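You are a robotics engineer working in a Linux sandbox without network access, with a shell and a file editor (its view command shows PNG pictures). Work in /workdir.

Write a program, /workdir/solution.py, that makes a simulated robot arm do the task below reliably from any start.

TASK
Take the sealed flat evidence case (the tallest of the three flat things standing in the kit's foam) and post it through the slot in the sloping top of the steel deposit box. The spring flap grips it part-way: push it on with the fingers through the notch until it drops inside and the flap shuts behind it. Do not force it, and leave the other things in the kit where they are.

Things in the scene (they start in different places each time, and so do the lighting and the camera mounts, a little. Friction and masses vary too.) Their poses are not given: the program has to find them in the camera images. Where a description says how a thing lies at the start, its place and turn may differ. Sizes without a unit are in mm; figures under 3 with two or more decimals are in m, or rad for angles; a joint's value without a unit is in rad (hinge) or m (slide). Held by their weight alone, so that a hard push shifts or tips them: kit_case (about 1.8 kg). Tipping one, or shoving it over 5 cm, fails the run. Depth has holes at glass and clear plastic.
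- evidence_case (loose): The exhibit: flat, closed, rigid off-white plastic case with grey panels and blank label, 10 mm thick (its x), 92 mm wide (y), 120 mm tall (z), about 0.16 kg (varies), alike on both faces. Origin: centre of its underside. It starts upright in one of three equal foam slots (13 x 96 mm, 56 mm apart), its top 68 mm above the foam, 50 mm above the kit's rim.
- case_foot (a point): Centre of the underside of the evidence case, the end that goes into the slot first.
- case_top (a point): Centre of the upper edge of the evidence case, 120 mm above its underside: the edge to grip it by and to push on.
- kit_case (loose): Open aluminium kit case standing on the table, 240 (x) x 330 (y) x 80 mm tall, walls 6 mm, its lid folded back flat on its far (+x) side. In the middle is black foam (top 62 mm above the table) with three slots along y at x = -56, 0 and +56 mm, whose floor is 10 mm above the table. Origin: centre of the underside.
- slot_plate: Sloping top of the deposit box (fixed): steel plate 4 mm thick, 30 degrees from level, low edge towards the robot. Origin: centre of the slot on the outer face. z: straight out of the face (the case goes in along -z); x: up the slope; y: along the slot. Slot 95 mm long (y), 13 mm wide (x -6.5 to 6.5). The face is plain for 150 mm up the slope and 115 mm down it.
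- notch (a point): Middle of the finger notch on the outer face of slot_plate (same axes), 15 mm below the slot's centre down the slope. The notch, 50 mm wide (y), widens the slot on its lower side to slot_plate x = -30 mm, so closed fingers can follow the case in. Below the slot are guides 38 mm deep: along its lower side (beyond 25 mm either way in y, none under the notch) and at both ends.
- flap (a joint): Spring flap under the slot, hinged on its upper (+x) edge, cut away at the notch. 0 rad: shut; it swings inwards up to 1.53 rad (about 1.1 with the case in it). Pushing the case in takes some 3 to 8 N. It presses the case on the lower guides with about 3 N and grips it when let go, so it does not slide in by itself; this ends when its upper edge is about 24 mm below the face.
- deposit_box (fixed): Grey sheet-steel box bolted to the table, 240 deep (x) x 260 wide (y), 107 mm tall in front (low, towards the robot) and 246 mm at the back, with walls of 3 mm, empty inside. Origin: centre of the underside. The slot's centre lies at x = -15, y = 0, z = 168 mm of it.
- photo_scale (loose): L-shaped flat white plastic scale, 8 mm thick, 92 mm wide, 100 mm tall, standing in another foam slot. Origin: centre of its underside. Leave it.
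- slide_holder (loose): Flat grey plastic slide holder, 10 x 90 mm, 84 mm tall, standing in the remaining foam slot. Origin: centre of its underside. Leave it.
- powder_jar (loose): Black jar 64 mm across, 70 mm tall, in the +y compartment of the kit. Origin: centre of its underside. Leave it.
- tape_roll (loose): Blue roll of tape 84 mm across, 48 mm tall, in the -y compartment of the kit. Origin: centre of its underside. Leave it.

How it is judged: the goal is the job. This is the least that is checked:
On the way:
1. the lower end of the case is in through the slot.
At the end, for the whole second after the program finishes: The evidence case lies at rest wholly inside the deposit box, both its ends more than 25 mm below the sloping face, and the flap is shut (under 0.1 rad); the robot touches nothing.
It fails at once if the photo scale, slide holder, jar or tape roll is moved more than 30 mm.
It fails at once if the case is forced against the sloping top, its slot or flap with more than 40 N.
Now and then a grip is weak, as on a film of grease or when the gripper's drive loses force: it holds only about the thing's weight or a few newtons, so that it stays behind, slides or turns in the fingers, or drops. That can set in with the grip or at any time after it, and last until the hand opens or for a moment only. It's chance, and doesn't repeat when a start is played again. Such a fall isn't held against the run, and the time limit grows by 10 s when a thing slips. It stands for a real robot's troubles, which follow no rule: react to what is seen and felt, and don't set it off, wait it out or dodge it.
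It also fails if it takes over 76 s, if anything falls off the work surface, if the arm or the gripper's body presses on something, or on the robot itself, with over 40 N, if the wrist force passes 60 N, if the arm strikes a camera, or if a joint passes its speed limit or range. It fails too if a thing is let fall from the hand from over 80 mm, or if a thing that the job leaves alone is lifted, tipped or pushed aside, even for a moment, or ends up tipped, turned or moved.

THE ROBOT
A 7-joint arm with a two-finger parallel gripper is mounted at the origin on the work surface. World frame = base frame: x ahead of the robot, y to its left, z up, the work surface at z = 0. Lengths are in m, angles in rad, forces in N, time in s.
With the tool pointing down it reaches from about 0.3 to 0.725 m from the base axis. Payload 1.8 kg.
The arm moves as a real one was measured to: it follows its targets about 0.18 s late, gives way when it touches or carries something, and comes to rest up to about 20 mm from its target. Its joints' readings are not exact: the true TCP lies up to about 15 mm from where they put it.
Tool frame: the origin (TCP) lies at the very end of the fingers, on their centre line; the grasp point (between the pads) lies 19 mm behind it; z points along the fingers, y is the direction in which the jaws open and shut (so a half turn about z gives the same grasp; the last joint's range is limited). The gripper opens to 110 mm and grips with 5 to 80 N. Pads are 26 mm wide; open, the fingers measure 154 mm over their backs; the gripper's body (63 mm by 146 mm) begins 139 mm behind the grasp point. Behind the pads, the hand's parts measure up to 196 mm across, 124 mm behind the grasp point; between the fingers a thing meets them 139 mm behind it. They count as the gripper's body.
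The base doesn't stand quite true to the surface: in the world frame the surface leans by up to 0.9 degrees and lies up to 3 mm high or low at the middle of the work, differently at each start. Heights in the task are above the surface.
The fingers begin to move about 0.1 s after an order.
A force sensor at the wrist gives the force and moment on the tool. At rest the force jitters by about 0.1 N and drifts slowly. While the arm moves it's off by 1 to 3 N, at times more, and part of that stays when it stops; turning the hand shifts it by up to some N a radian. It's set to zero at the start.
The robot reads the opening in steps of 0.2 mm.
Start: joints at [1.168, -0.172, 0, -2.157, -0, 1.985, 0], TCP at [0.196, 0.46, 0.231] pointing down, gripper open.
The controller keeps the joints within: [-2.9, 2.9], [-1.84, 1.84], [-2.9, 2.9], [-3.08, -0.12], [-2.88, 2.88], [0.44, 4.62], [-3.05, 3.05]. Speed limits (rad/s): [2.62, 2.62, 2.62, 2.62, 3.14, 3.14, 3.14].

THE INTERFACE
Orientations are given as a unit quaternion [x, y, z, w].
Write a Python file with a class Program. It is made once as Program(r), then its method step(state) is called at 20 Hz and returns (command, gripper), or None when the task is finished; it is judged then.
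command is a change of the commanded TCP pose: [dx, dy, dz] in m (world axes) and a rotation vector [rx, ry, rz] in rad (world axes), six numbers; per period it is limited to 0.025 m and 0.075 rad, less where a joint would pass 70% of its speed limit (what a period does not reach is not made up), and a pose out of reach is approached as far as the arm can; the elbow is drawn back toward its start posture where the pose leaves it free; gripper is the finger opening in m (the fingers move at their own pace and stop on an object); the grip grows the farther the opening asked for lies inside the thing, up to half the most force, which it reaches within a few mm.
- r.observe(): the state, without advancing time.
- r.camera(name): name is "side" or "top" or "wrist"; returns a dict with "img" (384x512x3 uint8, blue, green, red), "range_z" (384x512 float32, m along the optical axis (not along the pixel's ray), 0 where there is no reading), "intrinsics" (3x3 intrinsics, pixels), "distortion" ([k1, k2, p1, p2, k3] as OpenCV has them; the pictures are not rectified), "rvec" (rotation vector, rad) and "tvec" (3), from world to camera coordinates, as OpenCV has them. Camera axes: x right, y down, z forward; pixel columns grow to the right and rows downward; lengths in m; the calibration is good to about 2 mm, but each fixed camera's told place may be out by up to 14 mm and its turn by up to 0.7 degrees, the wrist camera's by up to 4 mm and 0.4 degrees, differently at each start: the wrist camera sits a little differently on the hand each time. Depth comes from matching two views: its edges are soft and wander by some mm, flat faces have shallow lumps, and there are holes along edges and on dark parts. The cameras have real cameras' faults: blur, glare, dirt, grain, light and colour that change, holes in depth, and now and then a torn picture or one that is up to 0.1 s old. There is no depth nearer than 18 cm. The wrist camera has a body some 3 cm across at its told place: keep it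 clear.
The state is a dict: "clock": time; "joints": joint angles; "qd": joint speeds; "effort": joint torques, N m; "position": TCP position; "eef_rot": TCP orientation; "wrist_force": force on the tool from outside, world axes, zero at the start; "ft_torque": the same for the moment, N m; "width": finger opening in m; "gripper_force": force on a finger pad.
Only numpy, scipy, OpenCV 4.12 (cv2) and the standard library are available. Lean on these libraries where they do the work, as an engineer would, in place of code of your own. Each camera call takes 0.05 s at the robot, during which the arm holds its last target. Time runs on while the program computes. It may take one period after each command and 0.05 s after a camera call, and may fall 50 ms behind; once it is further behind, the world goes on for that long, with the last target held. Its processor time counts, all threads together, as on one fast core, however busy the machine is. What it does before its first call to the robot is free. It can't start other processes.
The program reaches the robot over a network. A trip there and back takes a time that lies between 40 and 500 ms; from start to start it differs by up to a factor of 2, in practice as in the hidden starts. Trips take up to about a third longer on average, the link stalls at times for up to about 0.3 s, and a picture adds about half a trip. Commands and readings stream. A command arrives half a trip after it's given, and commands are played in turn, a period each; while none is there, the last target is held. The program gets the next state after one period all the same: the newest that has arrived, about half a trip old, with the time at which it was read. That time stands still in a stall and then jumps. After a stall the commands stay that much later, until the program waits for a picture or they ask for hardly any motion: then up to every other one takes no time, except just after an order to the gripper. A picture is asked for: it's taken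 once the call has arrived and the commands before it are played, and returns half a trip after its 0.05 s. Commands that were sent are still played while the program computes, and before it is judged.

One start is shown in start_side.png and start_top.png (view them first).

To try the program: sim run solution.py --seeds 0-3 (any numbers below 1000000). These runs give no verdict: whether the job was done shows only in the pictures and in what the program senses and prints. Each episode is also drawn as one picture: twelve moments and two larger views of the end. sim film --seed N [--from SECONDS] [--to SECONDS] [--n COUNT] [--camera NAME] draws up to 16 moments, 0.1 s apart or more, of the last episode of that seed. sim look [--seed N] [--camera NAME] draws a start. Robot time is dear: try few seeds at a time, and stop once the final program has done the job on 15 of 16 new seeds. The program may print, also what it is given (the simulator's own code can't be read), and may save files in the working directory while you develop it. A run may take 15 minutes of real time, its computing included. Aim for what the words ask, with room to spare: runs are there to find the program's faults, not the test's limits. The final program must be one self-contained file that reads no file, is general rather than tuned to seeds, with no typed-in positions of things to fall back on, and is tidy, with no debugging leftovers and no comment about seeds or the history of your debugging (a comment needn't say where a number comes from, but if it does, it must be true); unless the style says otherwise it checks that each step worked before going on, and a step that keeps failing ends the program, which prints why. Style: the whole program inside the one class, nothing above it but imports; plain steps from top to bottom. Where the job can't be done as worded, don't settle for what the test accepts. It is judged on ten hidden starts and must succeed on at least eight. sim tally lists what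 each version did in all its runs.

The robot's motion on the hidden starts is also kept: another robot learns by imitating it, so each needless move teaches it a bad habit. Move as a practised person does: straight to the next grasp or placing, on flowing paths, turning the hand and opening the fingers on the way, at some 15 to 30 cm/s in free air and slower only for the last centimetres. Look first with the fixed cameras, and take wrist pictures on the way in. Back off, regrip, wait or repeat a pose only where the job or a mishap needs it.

View /workdir/start_side.png

View /workdir/start_top.png

```bash
cd /workdir; ls -la; sim --help; sim run --help; sim look --help; sim film --help; nproc; python3 -c "import sys,scipy,numpy;print(sys.version,scipy.__version__,numpy.__version__)"; pip list 2>/dev/null
```

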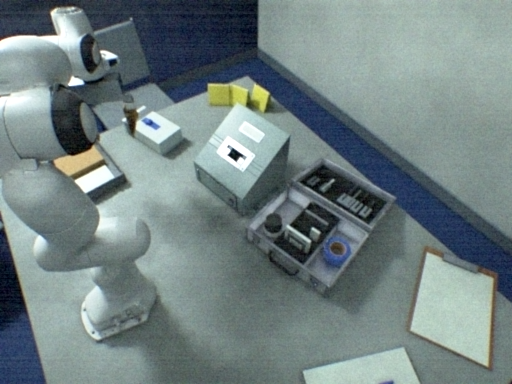

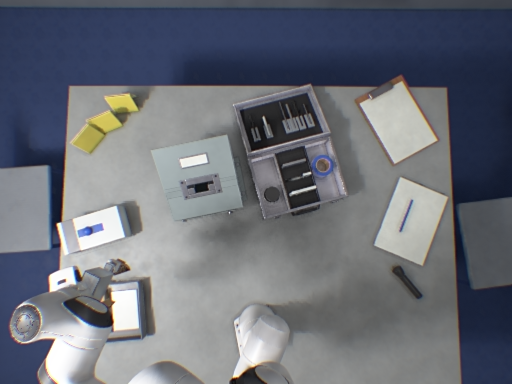

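```text
total 520
drwxr-xr-x  3 agent agent   4096 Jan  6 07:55 .
drwxr-xr-x 23 root  root    4096 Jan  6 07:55 ..
drwxr-xr-x  2 agent agent   4096 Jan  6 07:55 pics
-rw-r--r--  1 agent agent 311496 Jan  1  1970 start_side.png
-rw-r--r--  1 agent agent 203313 Jan  1  1970 start_top.png
usage: sim [-h] {run,look,film,tally} ...

positional arguments:
  {run,look,film,tally}

options:
  -h, --help            show this help message and exit
usage: sim run [-h] [--seeds SEEDS] [--film] program

positional arguments:
  program

options:
  -h, --help     show this help message and exit
  --seeds SEEDS
  --film
usage: sim look [-h] [--seed SEED] [--camera CAMERA]

options:
  -h, --help       show this help message and exit
  --seed SEED
  --camera CAMERA
usage: sim film [-h] [--seed SEED] [--from START] [--to STOP] [--n N]
                [--camera CAMERA]

options:
  -h, --help       show this help message and exit
  --seed SEED
  --from START
  --to STOP
  --n N
  --camera CAMERA
4
3.13.15 (main, Aug  5 2026, 12:25:43) [GCC 15.3.0] 1.16.1 2.3.5
```

```bash
cd /workdir; mkdir -p data; cat > probe.py <<'E'
import numpy as np, pickle, time, os
class Program:
    def __init__(s,r):
        s.r=r
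    def step(s,st):
        print(st)
        d={'st':st}
        for n in ['top','side','wrist']:
            d[n]=s.r.camera(n); print(s.r.observe()['clock'])
        k=len([f for f in os.listdir('data') if f.startswith('p')])
        pickle.dump(d,open('data/p%d_%d.pkl'%(k,int(abs(d['top']['tvec'][0])*1e5)),'wb'))
        for n in ['top','side','wrist']:
            print(n,{k:v for k,v in d[n].items() if k not in('img','range_z')})
        return None
E
time sim run probe.py --seeds 0-5; ls data pics; sim tally
```

```text
seed 0: ran (1.83 s)
  peaks (forces smoothed over 0.04 s; joint_speed as a share of its limit): {'wrist_N': 0.06, 'joint_speed': 0.0}
  printed:
    {'clock': 0.0, 'joints': array([ 1.16797524e+00, -1.65485991e-01,  1.21016127e-05, -2.15607788e+00,
           -2.67309393e-05,  1.98533286e+00,  4.71011168e-05]), 'qd': array([-2.96772555e-03, -1.25594730e-03, -2.60191427e-03,  9.48237897e-05,
            1.37446684e-03,  4.19147079e-03,  4.08733548e-04]), 'effort': array([ -0.10109246, -28.27362651,  -0.2798862 ,  25.52017895,
             0.74275615,   2.71836356,  -0.0990865 ]), 'position': array([0.19591822, 0.45976502, 0.22834371]), 'eef_rot': array([ 0.83427452,  0.55134301, -0.0021864 ,  0.00146089]), 'wrist_force': array([0., 0., 0.]), 'ft_torque': array([-0.00179746, -0.00116266, -0.00270366]), 'gripper_force': 0.0, 'width': 0.110453}
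    0.125
    0.2667
    0.4833
    top {'intrinsics': array([[310.856,   0.   , 251.748],
           [  0.   , 310.816, 195.22 ],
           [  0.   ,   0.   ,   1.   ]]), 'distortion': array([-0.04981,  0.05189, -0.00034,  0.00079, -0.01515]), 'rvec': array([ 2.1520754 , -2.18106527,  0.10269649]), 'tvec': array([0.02204133, 0.51821146, 1.21516867])}
    side {'intrinsics': array([[340.928,   0.   , 255.5  ],
           [  0.   , 340.928, 191.5  ],
           [  0.   ,   0.   ,   1.   ]]), 'distortion': array([-0.05,  0.06,  0.  ,  0.  ,  0.  ]), 'rvec': array([ 2.34690149, -0.76549668,  0.26617564]), 'tvec': array([-0.39451342,  0.31364362,  1.03389436])}
    wrist {'intrinsics': array([[348.144,   0.   , 262.476],
           [  0.   , 347.704, 194.988],
           [  0.   ,   0.   ,   1.   ]]), 'distortion': array([-5.493e-02,  6.111e-02, -2.000e-05,  1.050e-03, -2.057e-02]), 'rvec': array([-2.83170594,  0.5773043 ,  0.07572337]), 'tvec': array([-0.00640377,  0.4515006 ,  0.58332943])}
seed 1: ran (1.81 s)
  peaks (forces smoothed over 0.04 s; joint_speed as a share of its limit): {'wrist_N': 0.03, 'joint_speed': 0.0}
  printed:
    {'clock': 0.0, 'joints': array([ 1.16800527e+00, -1.65415571e-01,  1.84727812e-06, -2.15610168e+00,
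           -2.53643674e-05,  1.98541977e+00, -1.25121285e-05]), 'qd': array([-0.00268677,  0.0006556 ,  0.00322602,  0.00290106,  0.00165443,
            0.00282494,  0.00103245]), 'effort': array([ -0.32063427, -27.88138812,  -0.53371327,  25.62195355,
             0.74396135,   2.76423381,  -0.09925241]), 'position': array([0.19591353, 0.45978083, 0.22830481]), 'eef_rot': array([ 0.83425274,  0.55137595, -0.00219028,  0.00146163]), 'wrist_force': array([0., 0., 0.]), 'ft_torque': array([ 0.002668  , -0.00610427,  0.00180601]), 'gripper_force': 0.0, 'width': 0.110453}
    0.125
    0.3
    0.475
    top {'intrinsics': array([[310.856,   0.   , 251.748],
           [  0.   , 310.816, 195.22 ],
           [  0.   ,   0.   ,   1.   ]]), 'distortion': array([-0.04981,  0.05189, -0.00034,  0.00079, -0.01515]), 'rvec': array([ 2.1456596 , -2.18956109,  0.10069419]), 'tvec': array([0.05003936, 0.50463062, 1.23070224])}
    side {'intrinsics': array([[340.928,   0.   , 255.5  ],
           [  0.   , 340.928, 191.5  ],
           [  0.   ,   0.   ,   1.   ]]), 'distortion': array([-0.05,  0.06,  0.  ,  0.  ,  0.  ]), 'rvec': array([ 2.35537927, -0.81781957,  0.2445931 ]), 'tvec': array([-0.38106263,  0.33432162,  1.04348215])}
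    wrist {'intrinsics': array([[348.144,   0.   , 262.476],
           [  0.   , 347.704, 194.988],
           [  0.   ,   0.   ,   1.   ]]), 'distortion': array([-5.493e-02,  6.111e-02, -2.000e-05,  1.050e-03, -2.057e-02]), 'rvec': array([-2.83168391,  0.57725181,  0.07570835]), 'tvec': array([-0.00641351,  0.45149625,  0.58332005])}
seed 2: ran (1.82 s)
  peaks (forces smoothed over 0.04 s; joint_speed as a share of its limit): {'wrist_N': 0.04, 'joint_speed': 0.0}
  printed:
    {'clock': 0.0, 'joints': array([ 1.16804600e+00, -1.65467288e-01, -2.32815291e-05, -2.15608235e+00,
           -4.94007326e-05,  1.98543552e+00,  7.36845229e-06]), 'qd': array([ 0.00173616,  0.00128802,  0.00202945, -0.00152794,  0.00138913,
            0.00057844,  0.00030336]), 'effort': array([ -0.04663978, -28.35952249,  -0.22655187,  25.49880815,
             0.74781895,   2.70939032,  -0.11077301]), 'position': array([0.1959196 , 0.45979913, 0.22834111]), 'eef_rot': array([ 0.83425123,  0.55137844, -0.00214913,  0.00144518]), 'wrist_force': array([0., 0., 0.]), 'ft_torque': array([ 0.00067193,  0.00350549, -0.00190922]), 'gripper_force': 0.0, 'width': 0.110453}
    0.2167
    0.35
    0.4917
    top {'intrinsics': array([[310.856,   0.   , 251.748],
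           [  0.   , 310.816, 195.22 ],
           [  0.   ,   0.   ,   1.   ]]), 'distortion': array([-0.04981,  0.05189, -0.00034,  0.00079, -0.01515]), 'rvec': array([ 2.18463905, -2.15428988,  0.13673023]), 'tvec': array([0.00909177, 0.52326553, 1.23617495])}
    side {'intrinsics': array([[340.928,   0.   , 255.5  ],
           [  0.   , 340.928, 191.5  ],
           [  0.   ,   0.   ,   1.   ]]), 'distortion': array([-0.05,  0.06,  0.  ,  0.  ,  0.  ]), 'rvec': array([ 2.35298905, -0.80454214,  0.29021363]), 'tvec': array([-0.40443094,  0.3372248 ,  1.04364137])}
    wrist {'intrinsics': array([[348.144,   0.   , 262.476],
           [  0.   , 347.704, 194.988],
           [  0.   ,   0.   ,   1.   ]]), 'distortion': array([-5.493e-02,  6.111e-02, -2.000e-05,  1.050e-03, -2.057e-02]), 'rvec': array([-2.83171083,  0.57732387,  0.0757282 ]), 'tvec': array([-0.00640393,  0.45151294,  0.58331976])}
seed 3: ran (1.78 s)
  peaks (forces smoothed over 0.04 s; joint_speed as a share of its limit): {'wrist_N': 0.03, 'joint_speed': 0.0}
  printed:
    {'clock': 0.0, 'joints': array([ 1.16801670e+00, -1.65471190e-01, -1.49080908e-04, -2.15608735e+00,
            3.28934864e-05,  1.98539511e+00,  1.68449009e-05]), 'qd': array([ 9.86478154e-05,  1.71965916e-03, -4.76270031e-04, -1.55662236e-03,
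           -2.83276569e-04, -1.72703091e-03,  1.14072383e-04]), 'effort': array([  0.34631363, -28.33065801,   0.22562279,  25.49387766,
             0.77103349,   2.71731296,  -0.09898194]), 'position': array([0.19596047, 0.4597645 , 0.22833722]), 'eef_rot': array([ 0.83430526,  0.55129658, -0.00219301,  0.00141644]), 'wrist_force': array([0., 0., 0.]), 'ft_torque': array([-0.00177567, -0.0024685 , -0.00377477]), 'gripper_force': 0.0, 'width': 0.110453}
    0.125
    0.2917
    0.45
    top {'intrinsics': array([[310.856,   0.   , 251.748],
           [  0.   , 310.816, 195.22 ],
           [  0.   ,   0.   ,   1.   ]]), 'distortion': array([-0.04981,  0.05189, -0.00034,  0.00079, -0.01515]), 'rvec': array([ 2.19567662, -2.14489011,  0.08951156]), 'tvec': array([0.02464069, 0.49292329, 1.24294644])}
    side {'intrinsics': array([[340.928,   0.   , 255.5  ],
           [  0.   , 340.928, 191.5  ],
           [  0.   ,   0.   ,   1.   ]]), 'distortion': array([-0.05,  0.06,  0.  ,  0.  ,  0.  ]), 'rvec': array([ 2.34898515, -0.79135979,  0.31555794]), 'tvec': array([-0.38779448,  0.31484382,  1.00997267])}
    wrist {'intrinsics': array([[348.144,   0.   , 262.476],
           [  0.   , 347.704, 194.988],
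           [  0.   ,   0.   ,   1.   ]]), 'distortion': array([-5.493e-02,  6.111e-02, -2.000e-05,  1.050e-03, -2.057e-02]), 'rvec': array([-2.83168465,  0.57745927,  0.0757819 ]), 'tvec': array([-0.00639056,  0.45150243,  0.58332792])}
seed 4: ran (1.79 s)
  peaks (forces smoothed over 0.04 s; joint_speed as a share of its limit): {'wrist_N': 0.05, 'joint_speed': 0.0}
  printed:
    {'clock': 0.0, 'joints': array([ 1.16801257e+00, -1.65413356e-01, -1.27638856e-06, -2.15605383e+00,
           -1.65884902e-05,  1.98540193e+00, -4.84175317e-05]), 'qd': array([-0.00089476, -0.00172496, -0.00145577,  0.0002328 ,  0.00092667,
           -0.00031587, -0.00012017]), 'effort': array([ -0.20708148, -27.89353855,  -0.41847773,  25.61392658,
             0.73912172,   2.77566207,  -0.11362125]), 'position': array([0.19591479, 0.45979564, 0.22832468]), 'eef_rot': array([ 0.83424269,  0.55139122, -0.00218106,  0.00145037]), 'wrist_force': array([0., 0., 0.]), 'ft_torque': array([ 0.00701133, -0.00503583,  0.00752937]), 'gripper_force': 0.0, 'width': 0.110453}
    0.1167
    0.2833
    0.4583
    top {'intrinsics': array([[310.856,   0.   , 251.748],
           [  0.   , 310.816, 195.22 ],
           [  0.   ,   0.   ,   1.   ]]), 'distortion': array([-0.04981,  0.05189, -0.00034,  0.00079, -0.01515]), 'rvec': array([ 2.16734354, -2.15464778,  0.09913406]), 'tvec': array([0.03572178, 0.5116007 , 1.23015149])}
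    side {'intrinsics': array([[340.928,   0.   , 255.5  ],
           [  0.   , 340.928, 191.5  ],
           [  0.   ,   0.   ,   1.   ]]), 'distortion': array([-0.05,  0.06,  0.  ,  0.  ,  0.  ]), 'rvec': array([ 2.39369198, -0.71891317,  0.22893736]), 'tvec': array([-0.39149555,  0.29503152,  1.08405262])}
    wrist {'intrinsics': array([[348.144,   0.   , 262.476],
           [  0.   , 347.704, 194.988],
           [  0.   ,   0.   ,   1.   ]]), 'distortion': array([-5.493e-02,  6.111e-02, -2.000e-05,  1.050e-03, -2.057e-02]), 'rvec': array([-2.83168006,  0.57727184,  0.0757176 ]), 'tvec': array([-0.00641306,  0.45149351,  0.5833193 ])}
seed 5: ran (1.99 s)
  peaks (forces smoothed over 0.04 s; joint_speed as a share of its limit): {'wrist_N': 0.03, 'joint_speed': 0.0}
  printed:
    {'clock': 0.0, 'joints': array([ 1.16801901e+00, -1.65502564e-01, -1.80495306e-05, -2.15613184e+00,
           -6.67787816e-06,  1.98535506e+00, -5.76611384e-05]), 'qd': array([-0.00150578, -0.00285786,  0.0008261 , -0.00064135,  0.00134439,
           -0.00391447, -0.00171971]), 'effort': array([ -0.13937468, -28.40290563,  -0.33290015,  25.47538532,
             0.7341013 ,   2.70324829,  -0.09430649]), 'position': array([0.19590069, 0.45975757, 0.22832852]), 'eef_rot': array([ 0.83424399,  0.55138916, -0.00219922,  0.00145525]), 'wrist_force': array([0., 0., 0.]), 'ft_torque': array([-0.00059254,  0.00158604,  0.00254243]), 'gripper_force': 0.0, 'width': 0.110453}
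    0.1167
    0.4833
    0.65
    top {'intrinsics': array([[310.856,   0.   , 251.748],
           [  0.   , 310.816, 195.22 ],
           [  0.   ,   0.   ,   1.   ]]), 'distortion': array([-0.04981,  0.05189, -0.00034,  0.00079, -0.01515]), 'rvec': array([ 2.15039505, -2.19674749,  0.11262728]), 'tvec': array([0.02786294, 0.50124948, 1.2194999 ])}
    side {'intrinsics': array([[340.928,   0.   , 255.5  ],
           [  0.   , 340.928, 191.5  ],
           [  0.   ,   0.   ,   1.   ]]), 'distortion': array([-0.05,  0.06,  0.  ,  0.  ,  0.  ]), 'rvec': array([ 2.31696578, -0.81415102,  0.26308377]), 'tvec': array([-0.36999651,  0.34721225,  1.04670816])}
    wrist {'intrinsics': array([[348.144,   0.   , 262.476],
           [  0.   , 347.704, 194.988],
           [  0.   ,   0.   ,   1.   ]]), 'distortion': array([-5.493e-02,  6.111e-02, -2.000e-05,  1.050e-03, -2.057e-02]), 'rvec': array([-2.83171736,  0.57729358,  0.07571666]), 'tvec': array([-0.00640404,  0.45151246,  0.5833235 ])}
6 run
data:
p0_5003.pkl
p1_909.pkl
p2_2464.pkl
p3_2204.pkl
p4_3572.pkl
p5_2786.pkl

pics:
version 1, probe.py: 6 runs, on seeds 0-5; peak wrist force 0 N, highest fall 0 mm, largest shift of a thing to be left alone 0 mm
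The program as it stands hasn't run.

real	0m10.989s
user	0m0.032s
sys	0m0.012s
```

```bash
cd /workdir; cat > v1.py <<'E'
import pickle,glob,cv2,numpy as np
fs=sorted(glob.glob('data/p*.pkl'))
D=[pickle.load(open(f,'rb')) for f in fs]
def cloud(c):
    v,u=np.mgrid[:384,:512]
    n=cv2.undistortPoints(np.stack([u,v],-1).reshape(-1,1,2).astype(float),c['intrinsics'],c['distortion']).reshape(384,512,2)
    z=c['range_z'];P=np.dstack([n*z[...,None],z]);R=cv2.Rodrigues(c['rvec'])[0]
    return (P-c['tvec'])@R
if __name__=='__main__':
  for n in('top','side'):
    cv2.imwrite('a_%s.png'%n,np.vstack([np.hstack([d[n]['img'] for d in D[i:i+3]]) for i in(0,3)]))
    o=[]
    for d in D:
        z=cloud(d[n])[...,2]; im=cv2.applyColorMap(np.clip((z+.02)/.28*255,0,255).astype('u1'),cv2.COLORMAP_TURBO); im[d[n]['range_z']==0]=0;o.append(im)
    cv2.imwrite('z_%s.png'%n,np.vstack([np.hstack(o[i:i+3]) for i in(0,3)]))
  cv2.imwrite('w.png',np.hstack([d['wrist']['img'] for d in D[:3]]))
  from scipy.spatial.transform import Rotation as Ro
  for d in D:
    c=d['wrist'];R=cv2.Rodrigues(c['rvec'])[0];T=Ro.from_quat(d['st']['eef_rot']).as_matrix()
    print(T.T@(-R.T@c['tvec']-d['st']['position']),(T.T@R.T).round(3))
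  print(T)
E
python3 v1.py
```

View /workdir/a_top.png

View /workdir/z_top.png

View /workdir/a_side.png

View /workdir/w.png

```text
[ 0.08356895  0.00657718 -0.22208019] [[ 0.    -0.969 -0.248]
 [ 1.     0.001 -0.001]
 [ 0.001 -0.248  0.969]]
[ 0.08356781  0.00660796 -0.22205391] [[ 0.    -0.969 -0.248]
 [ 1.     0.001 -0.001]
 [ 0.001 -0.248  0.969]]
[ 0.08356903  0.00657407 -0.22206959] [[ 0.    -0.969 -0.248]
 [ 1.     0.001 -0.001]
 [ 0.001 -0.248  0.969]]
[ 0.08357681  0.00657621 -0.22206601] [[ 0.    -0.969 -0.248]
 [ 1.     0.001 -0.001]
 [ 0.001 -0.248  0.969]]
[ 0.0835583   0.00659315 -0.22205743] [[ 0.    -0.969 -0.248]
 [ 1.     0.001 -0.001]
 [ 0.001 -0.248  0.969]]
[ 0.08359205  0.00658769 -0.22207964] [[ 0.    -0.969 -0.248]
 [ 1.     0.001 -0.001]
 [ 0.001 -0.248  0.969]]
[[ 3.91930309e-01  9.19992593e-01 -2.06455086e-03]
 [ 9.19979791e-01 -3.91935746e-01 -4.85332530e-03]
 [-5.27419461e-03  2.82021047e-06 -9.99986091e-01]]
```

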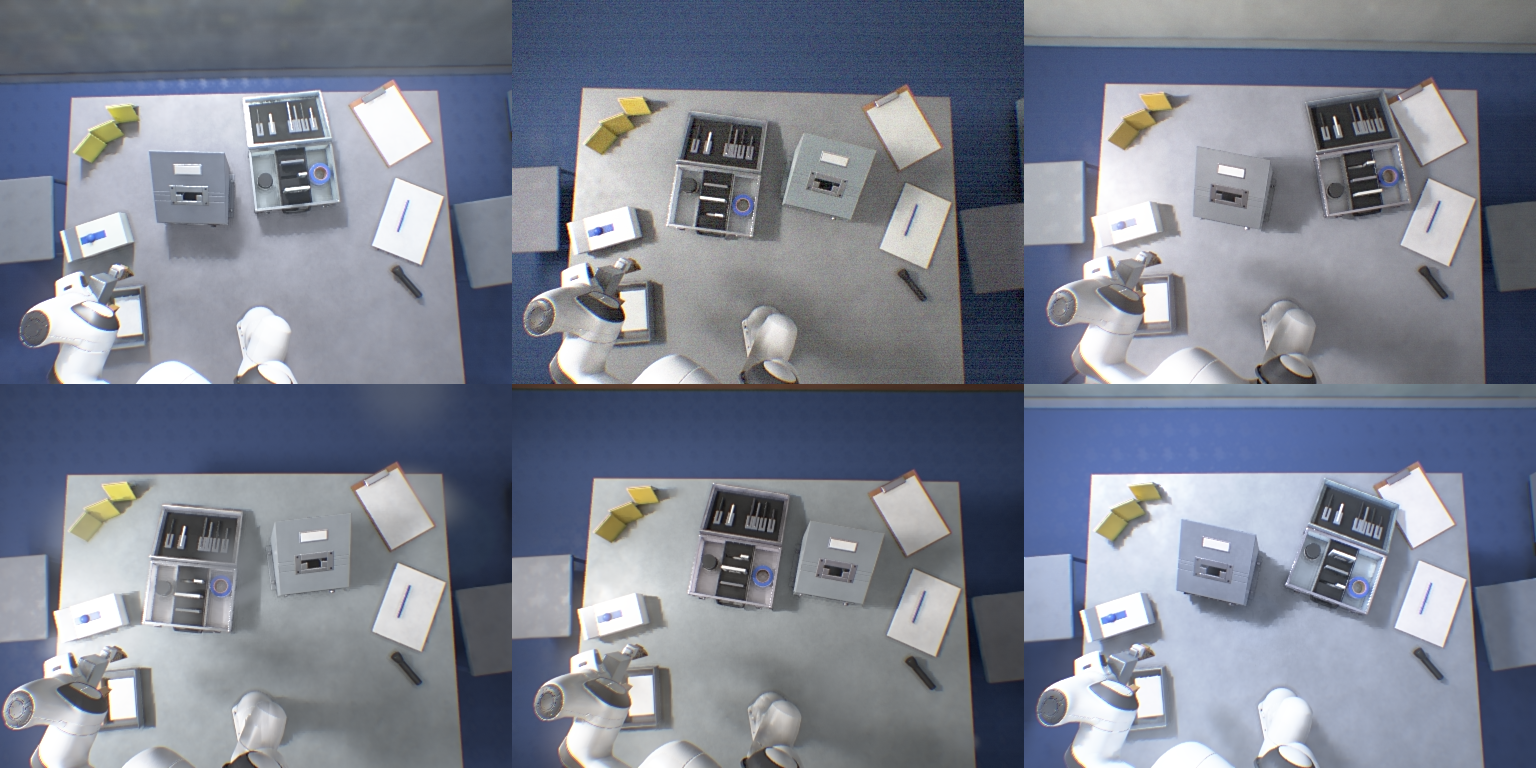

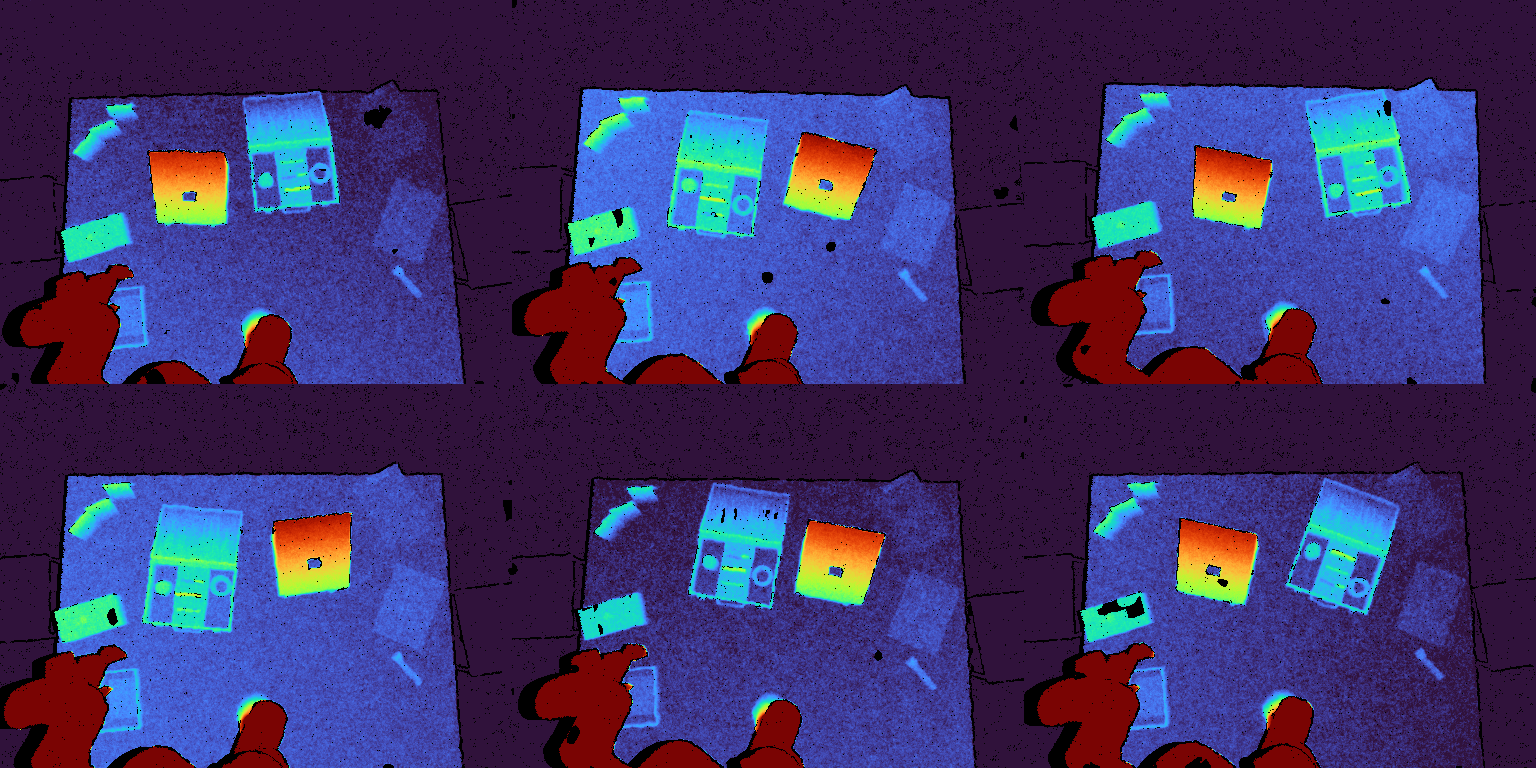

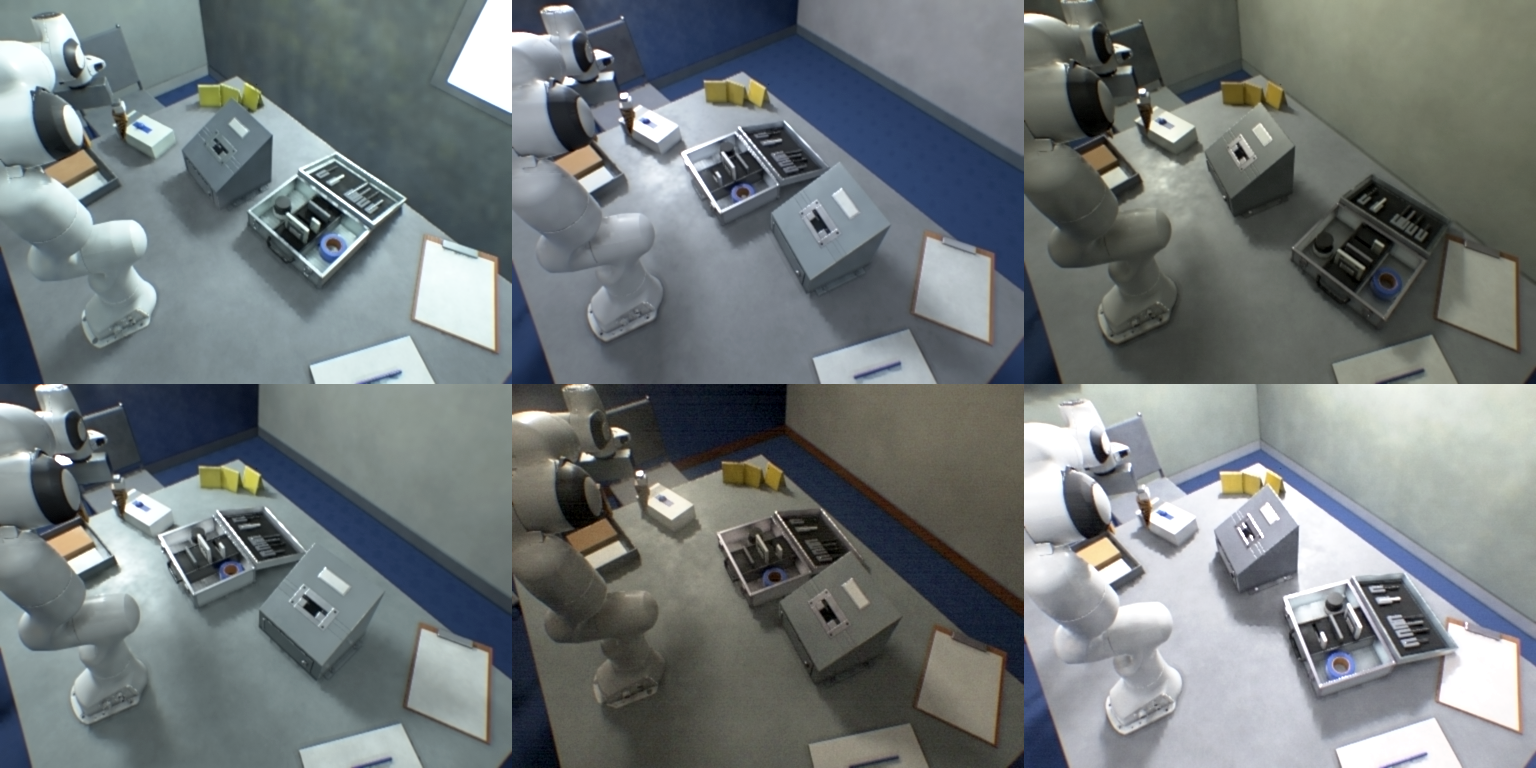

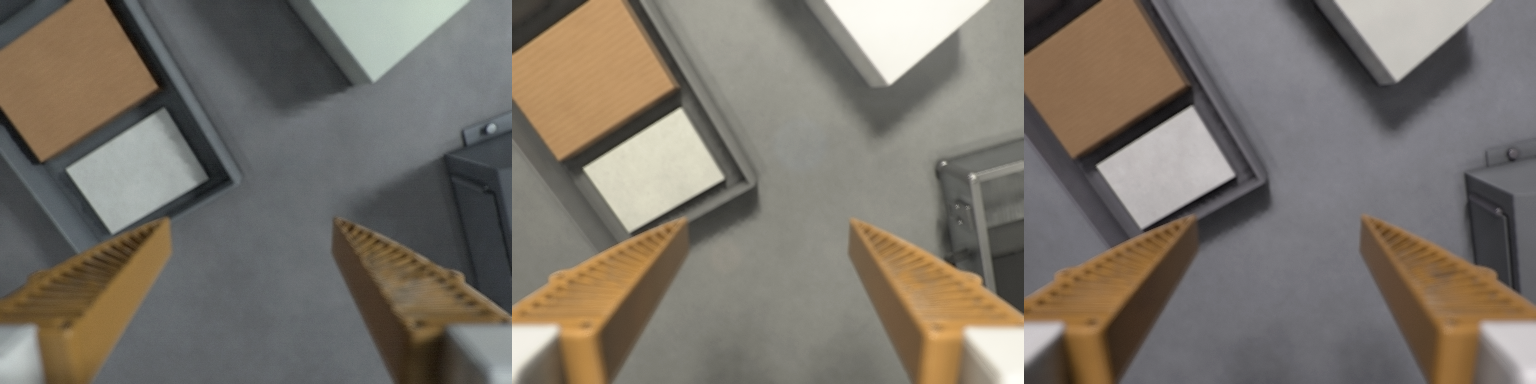

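```bash
cd /workdir; cat > v2.py <<'E'
from v1 import *
import time
from scipy import ndimage as ndi
def level(P,ok):
    Q=P[ok&(P[...,0]>.15)&(P[...,0]<.8)&(abs(P[...,1])<.5)&(abs(P[...,2])<.05)][::5]
    A=np.c_[Q[:,:2],np.ones(len(Q))];k=np.ones(len(Q),bool)
    for t in(.02,.01,.007,.005):
        c=np.linalg.lstsq(A[k],Q[k,2],rcond=None)[0];k=abs(A@c-Q[:,2])<t
    return c
o=[]
for d in D:
    P=cloud(d['top']);ok=d['top']['range_z']>0
    c=level(P,ok);print(c)
    H=P[...,2]-P[...,:2]@c[:2]-c[2]
    g=.004;ix=((P[...,0]-.2)/g).round().astype(int);iy=((P[...,1]+.5)/g).round().astype(int)
    k=ok&(ix>=0)&(ix<190)&(iy>=0)&(iy<250)
    M=np.full((190,250),-1.);np.maximum.at(M,(ix[k],iy[k]),H[k])
    im=cv2.applyColorMap(np.clip(M/.15*255,0,255).astype('u1'),cv2.COLORMAP_TURBO);im[M<-.5]=0
    o.append(cv2.resize(im[::-1,::-1],None,fx=2.5,fy=2.5,interpolation=0))
cv2.imwrite('h.png',np.vstack([np.hstack(o[i:i+3]) for i in(0,3)]))
E
python3 v2.py
```

View /workdir/h.png

```text
[-0.01479896  0.00910758  0.00065138]
[0.00887766 0.01377858 0.00450218]
[ 0.01576319 -0.00494606 -0.00277555]
[-0.00087984  0.01269507  0.00691253]
[-0.0101619  -0.00075565 -0.00512977]
[ 0.00296435  0.01081467 -0.00816196]
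```

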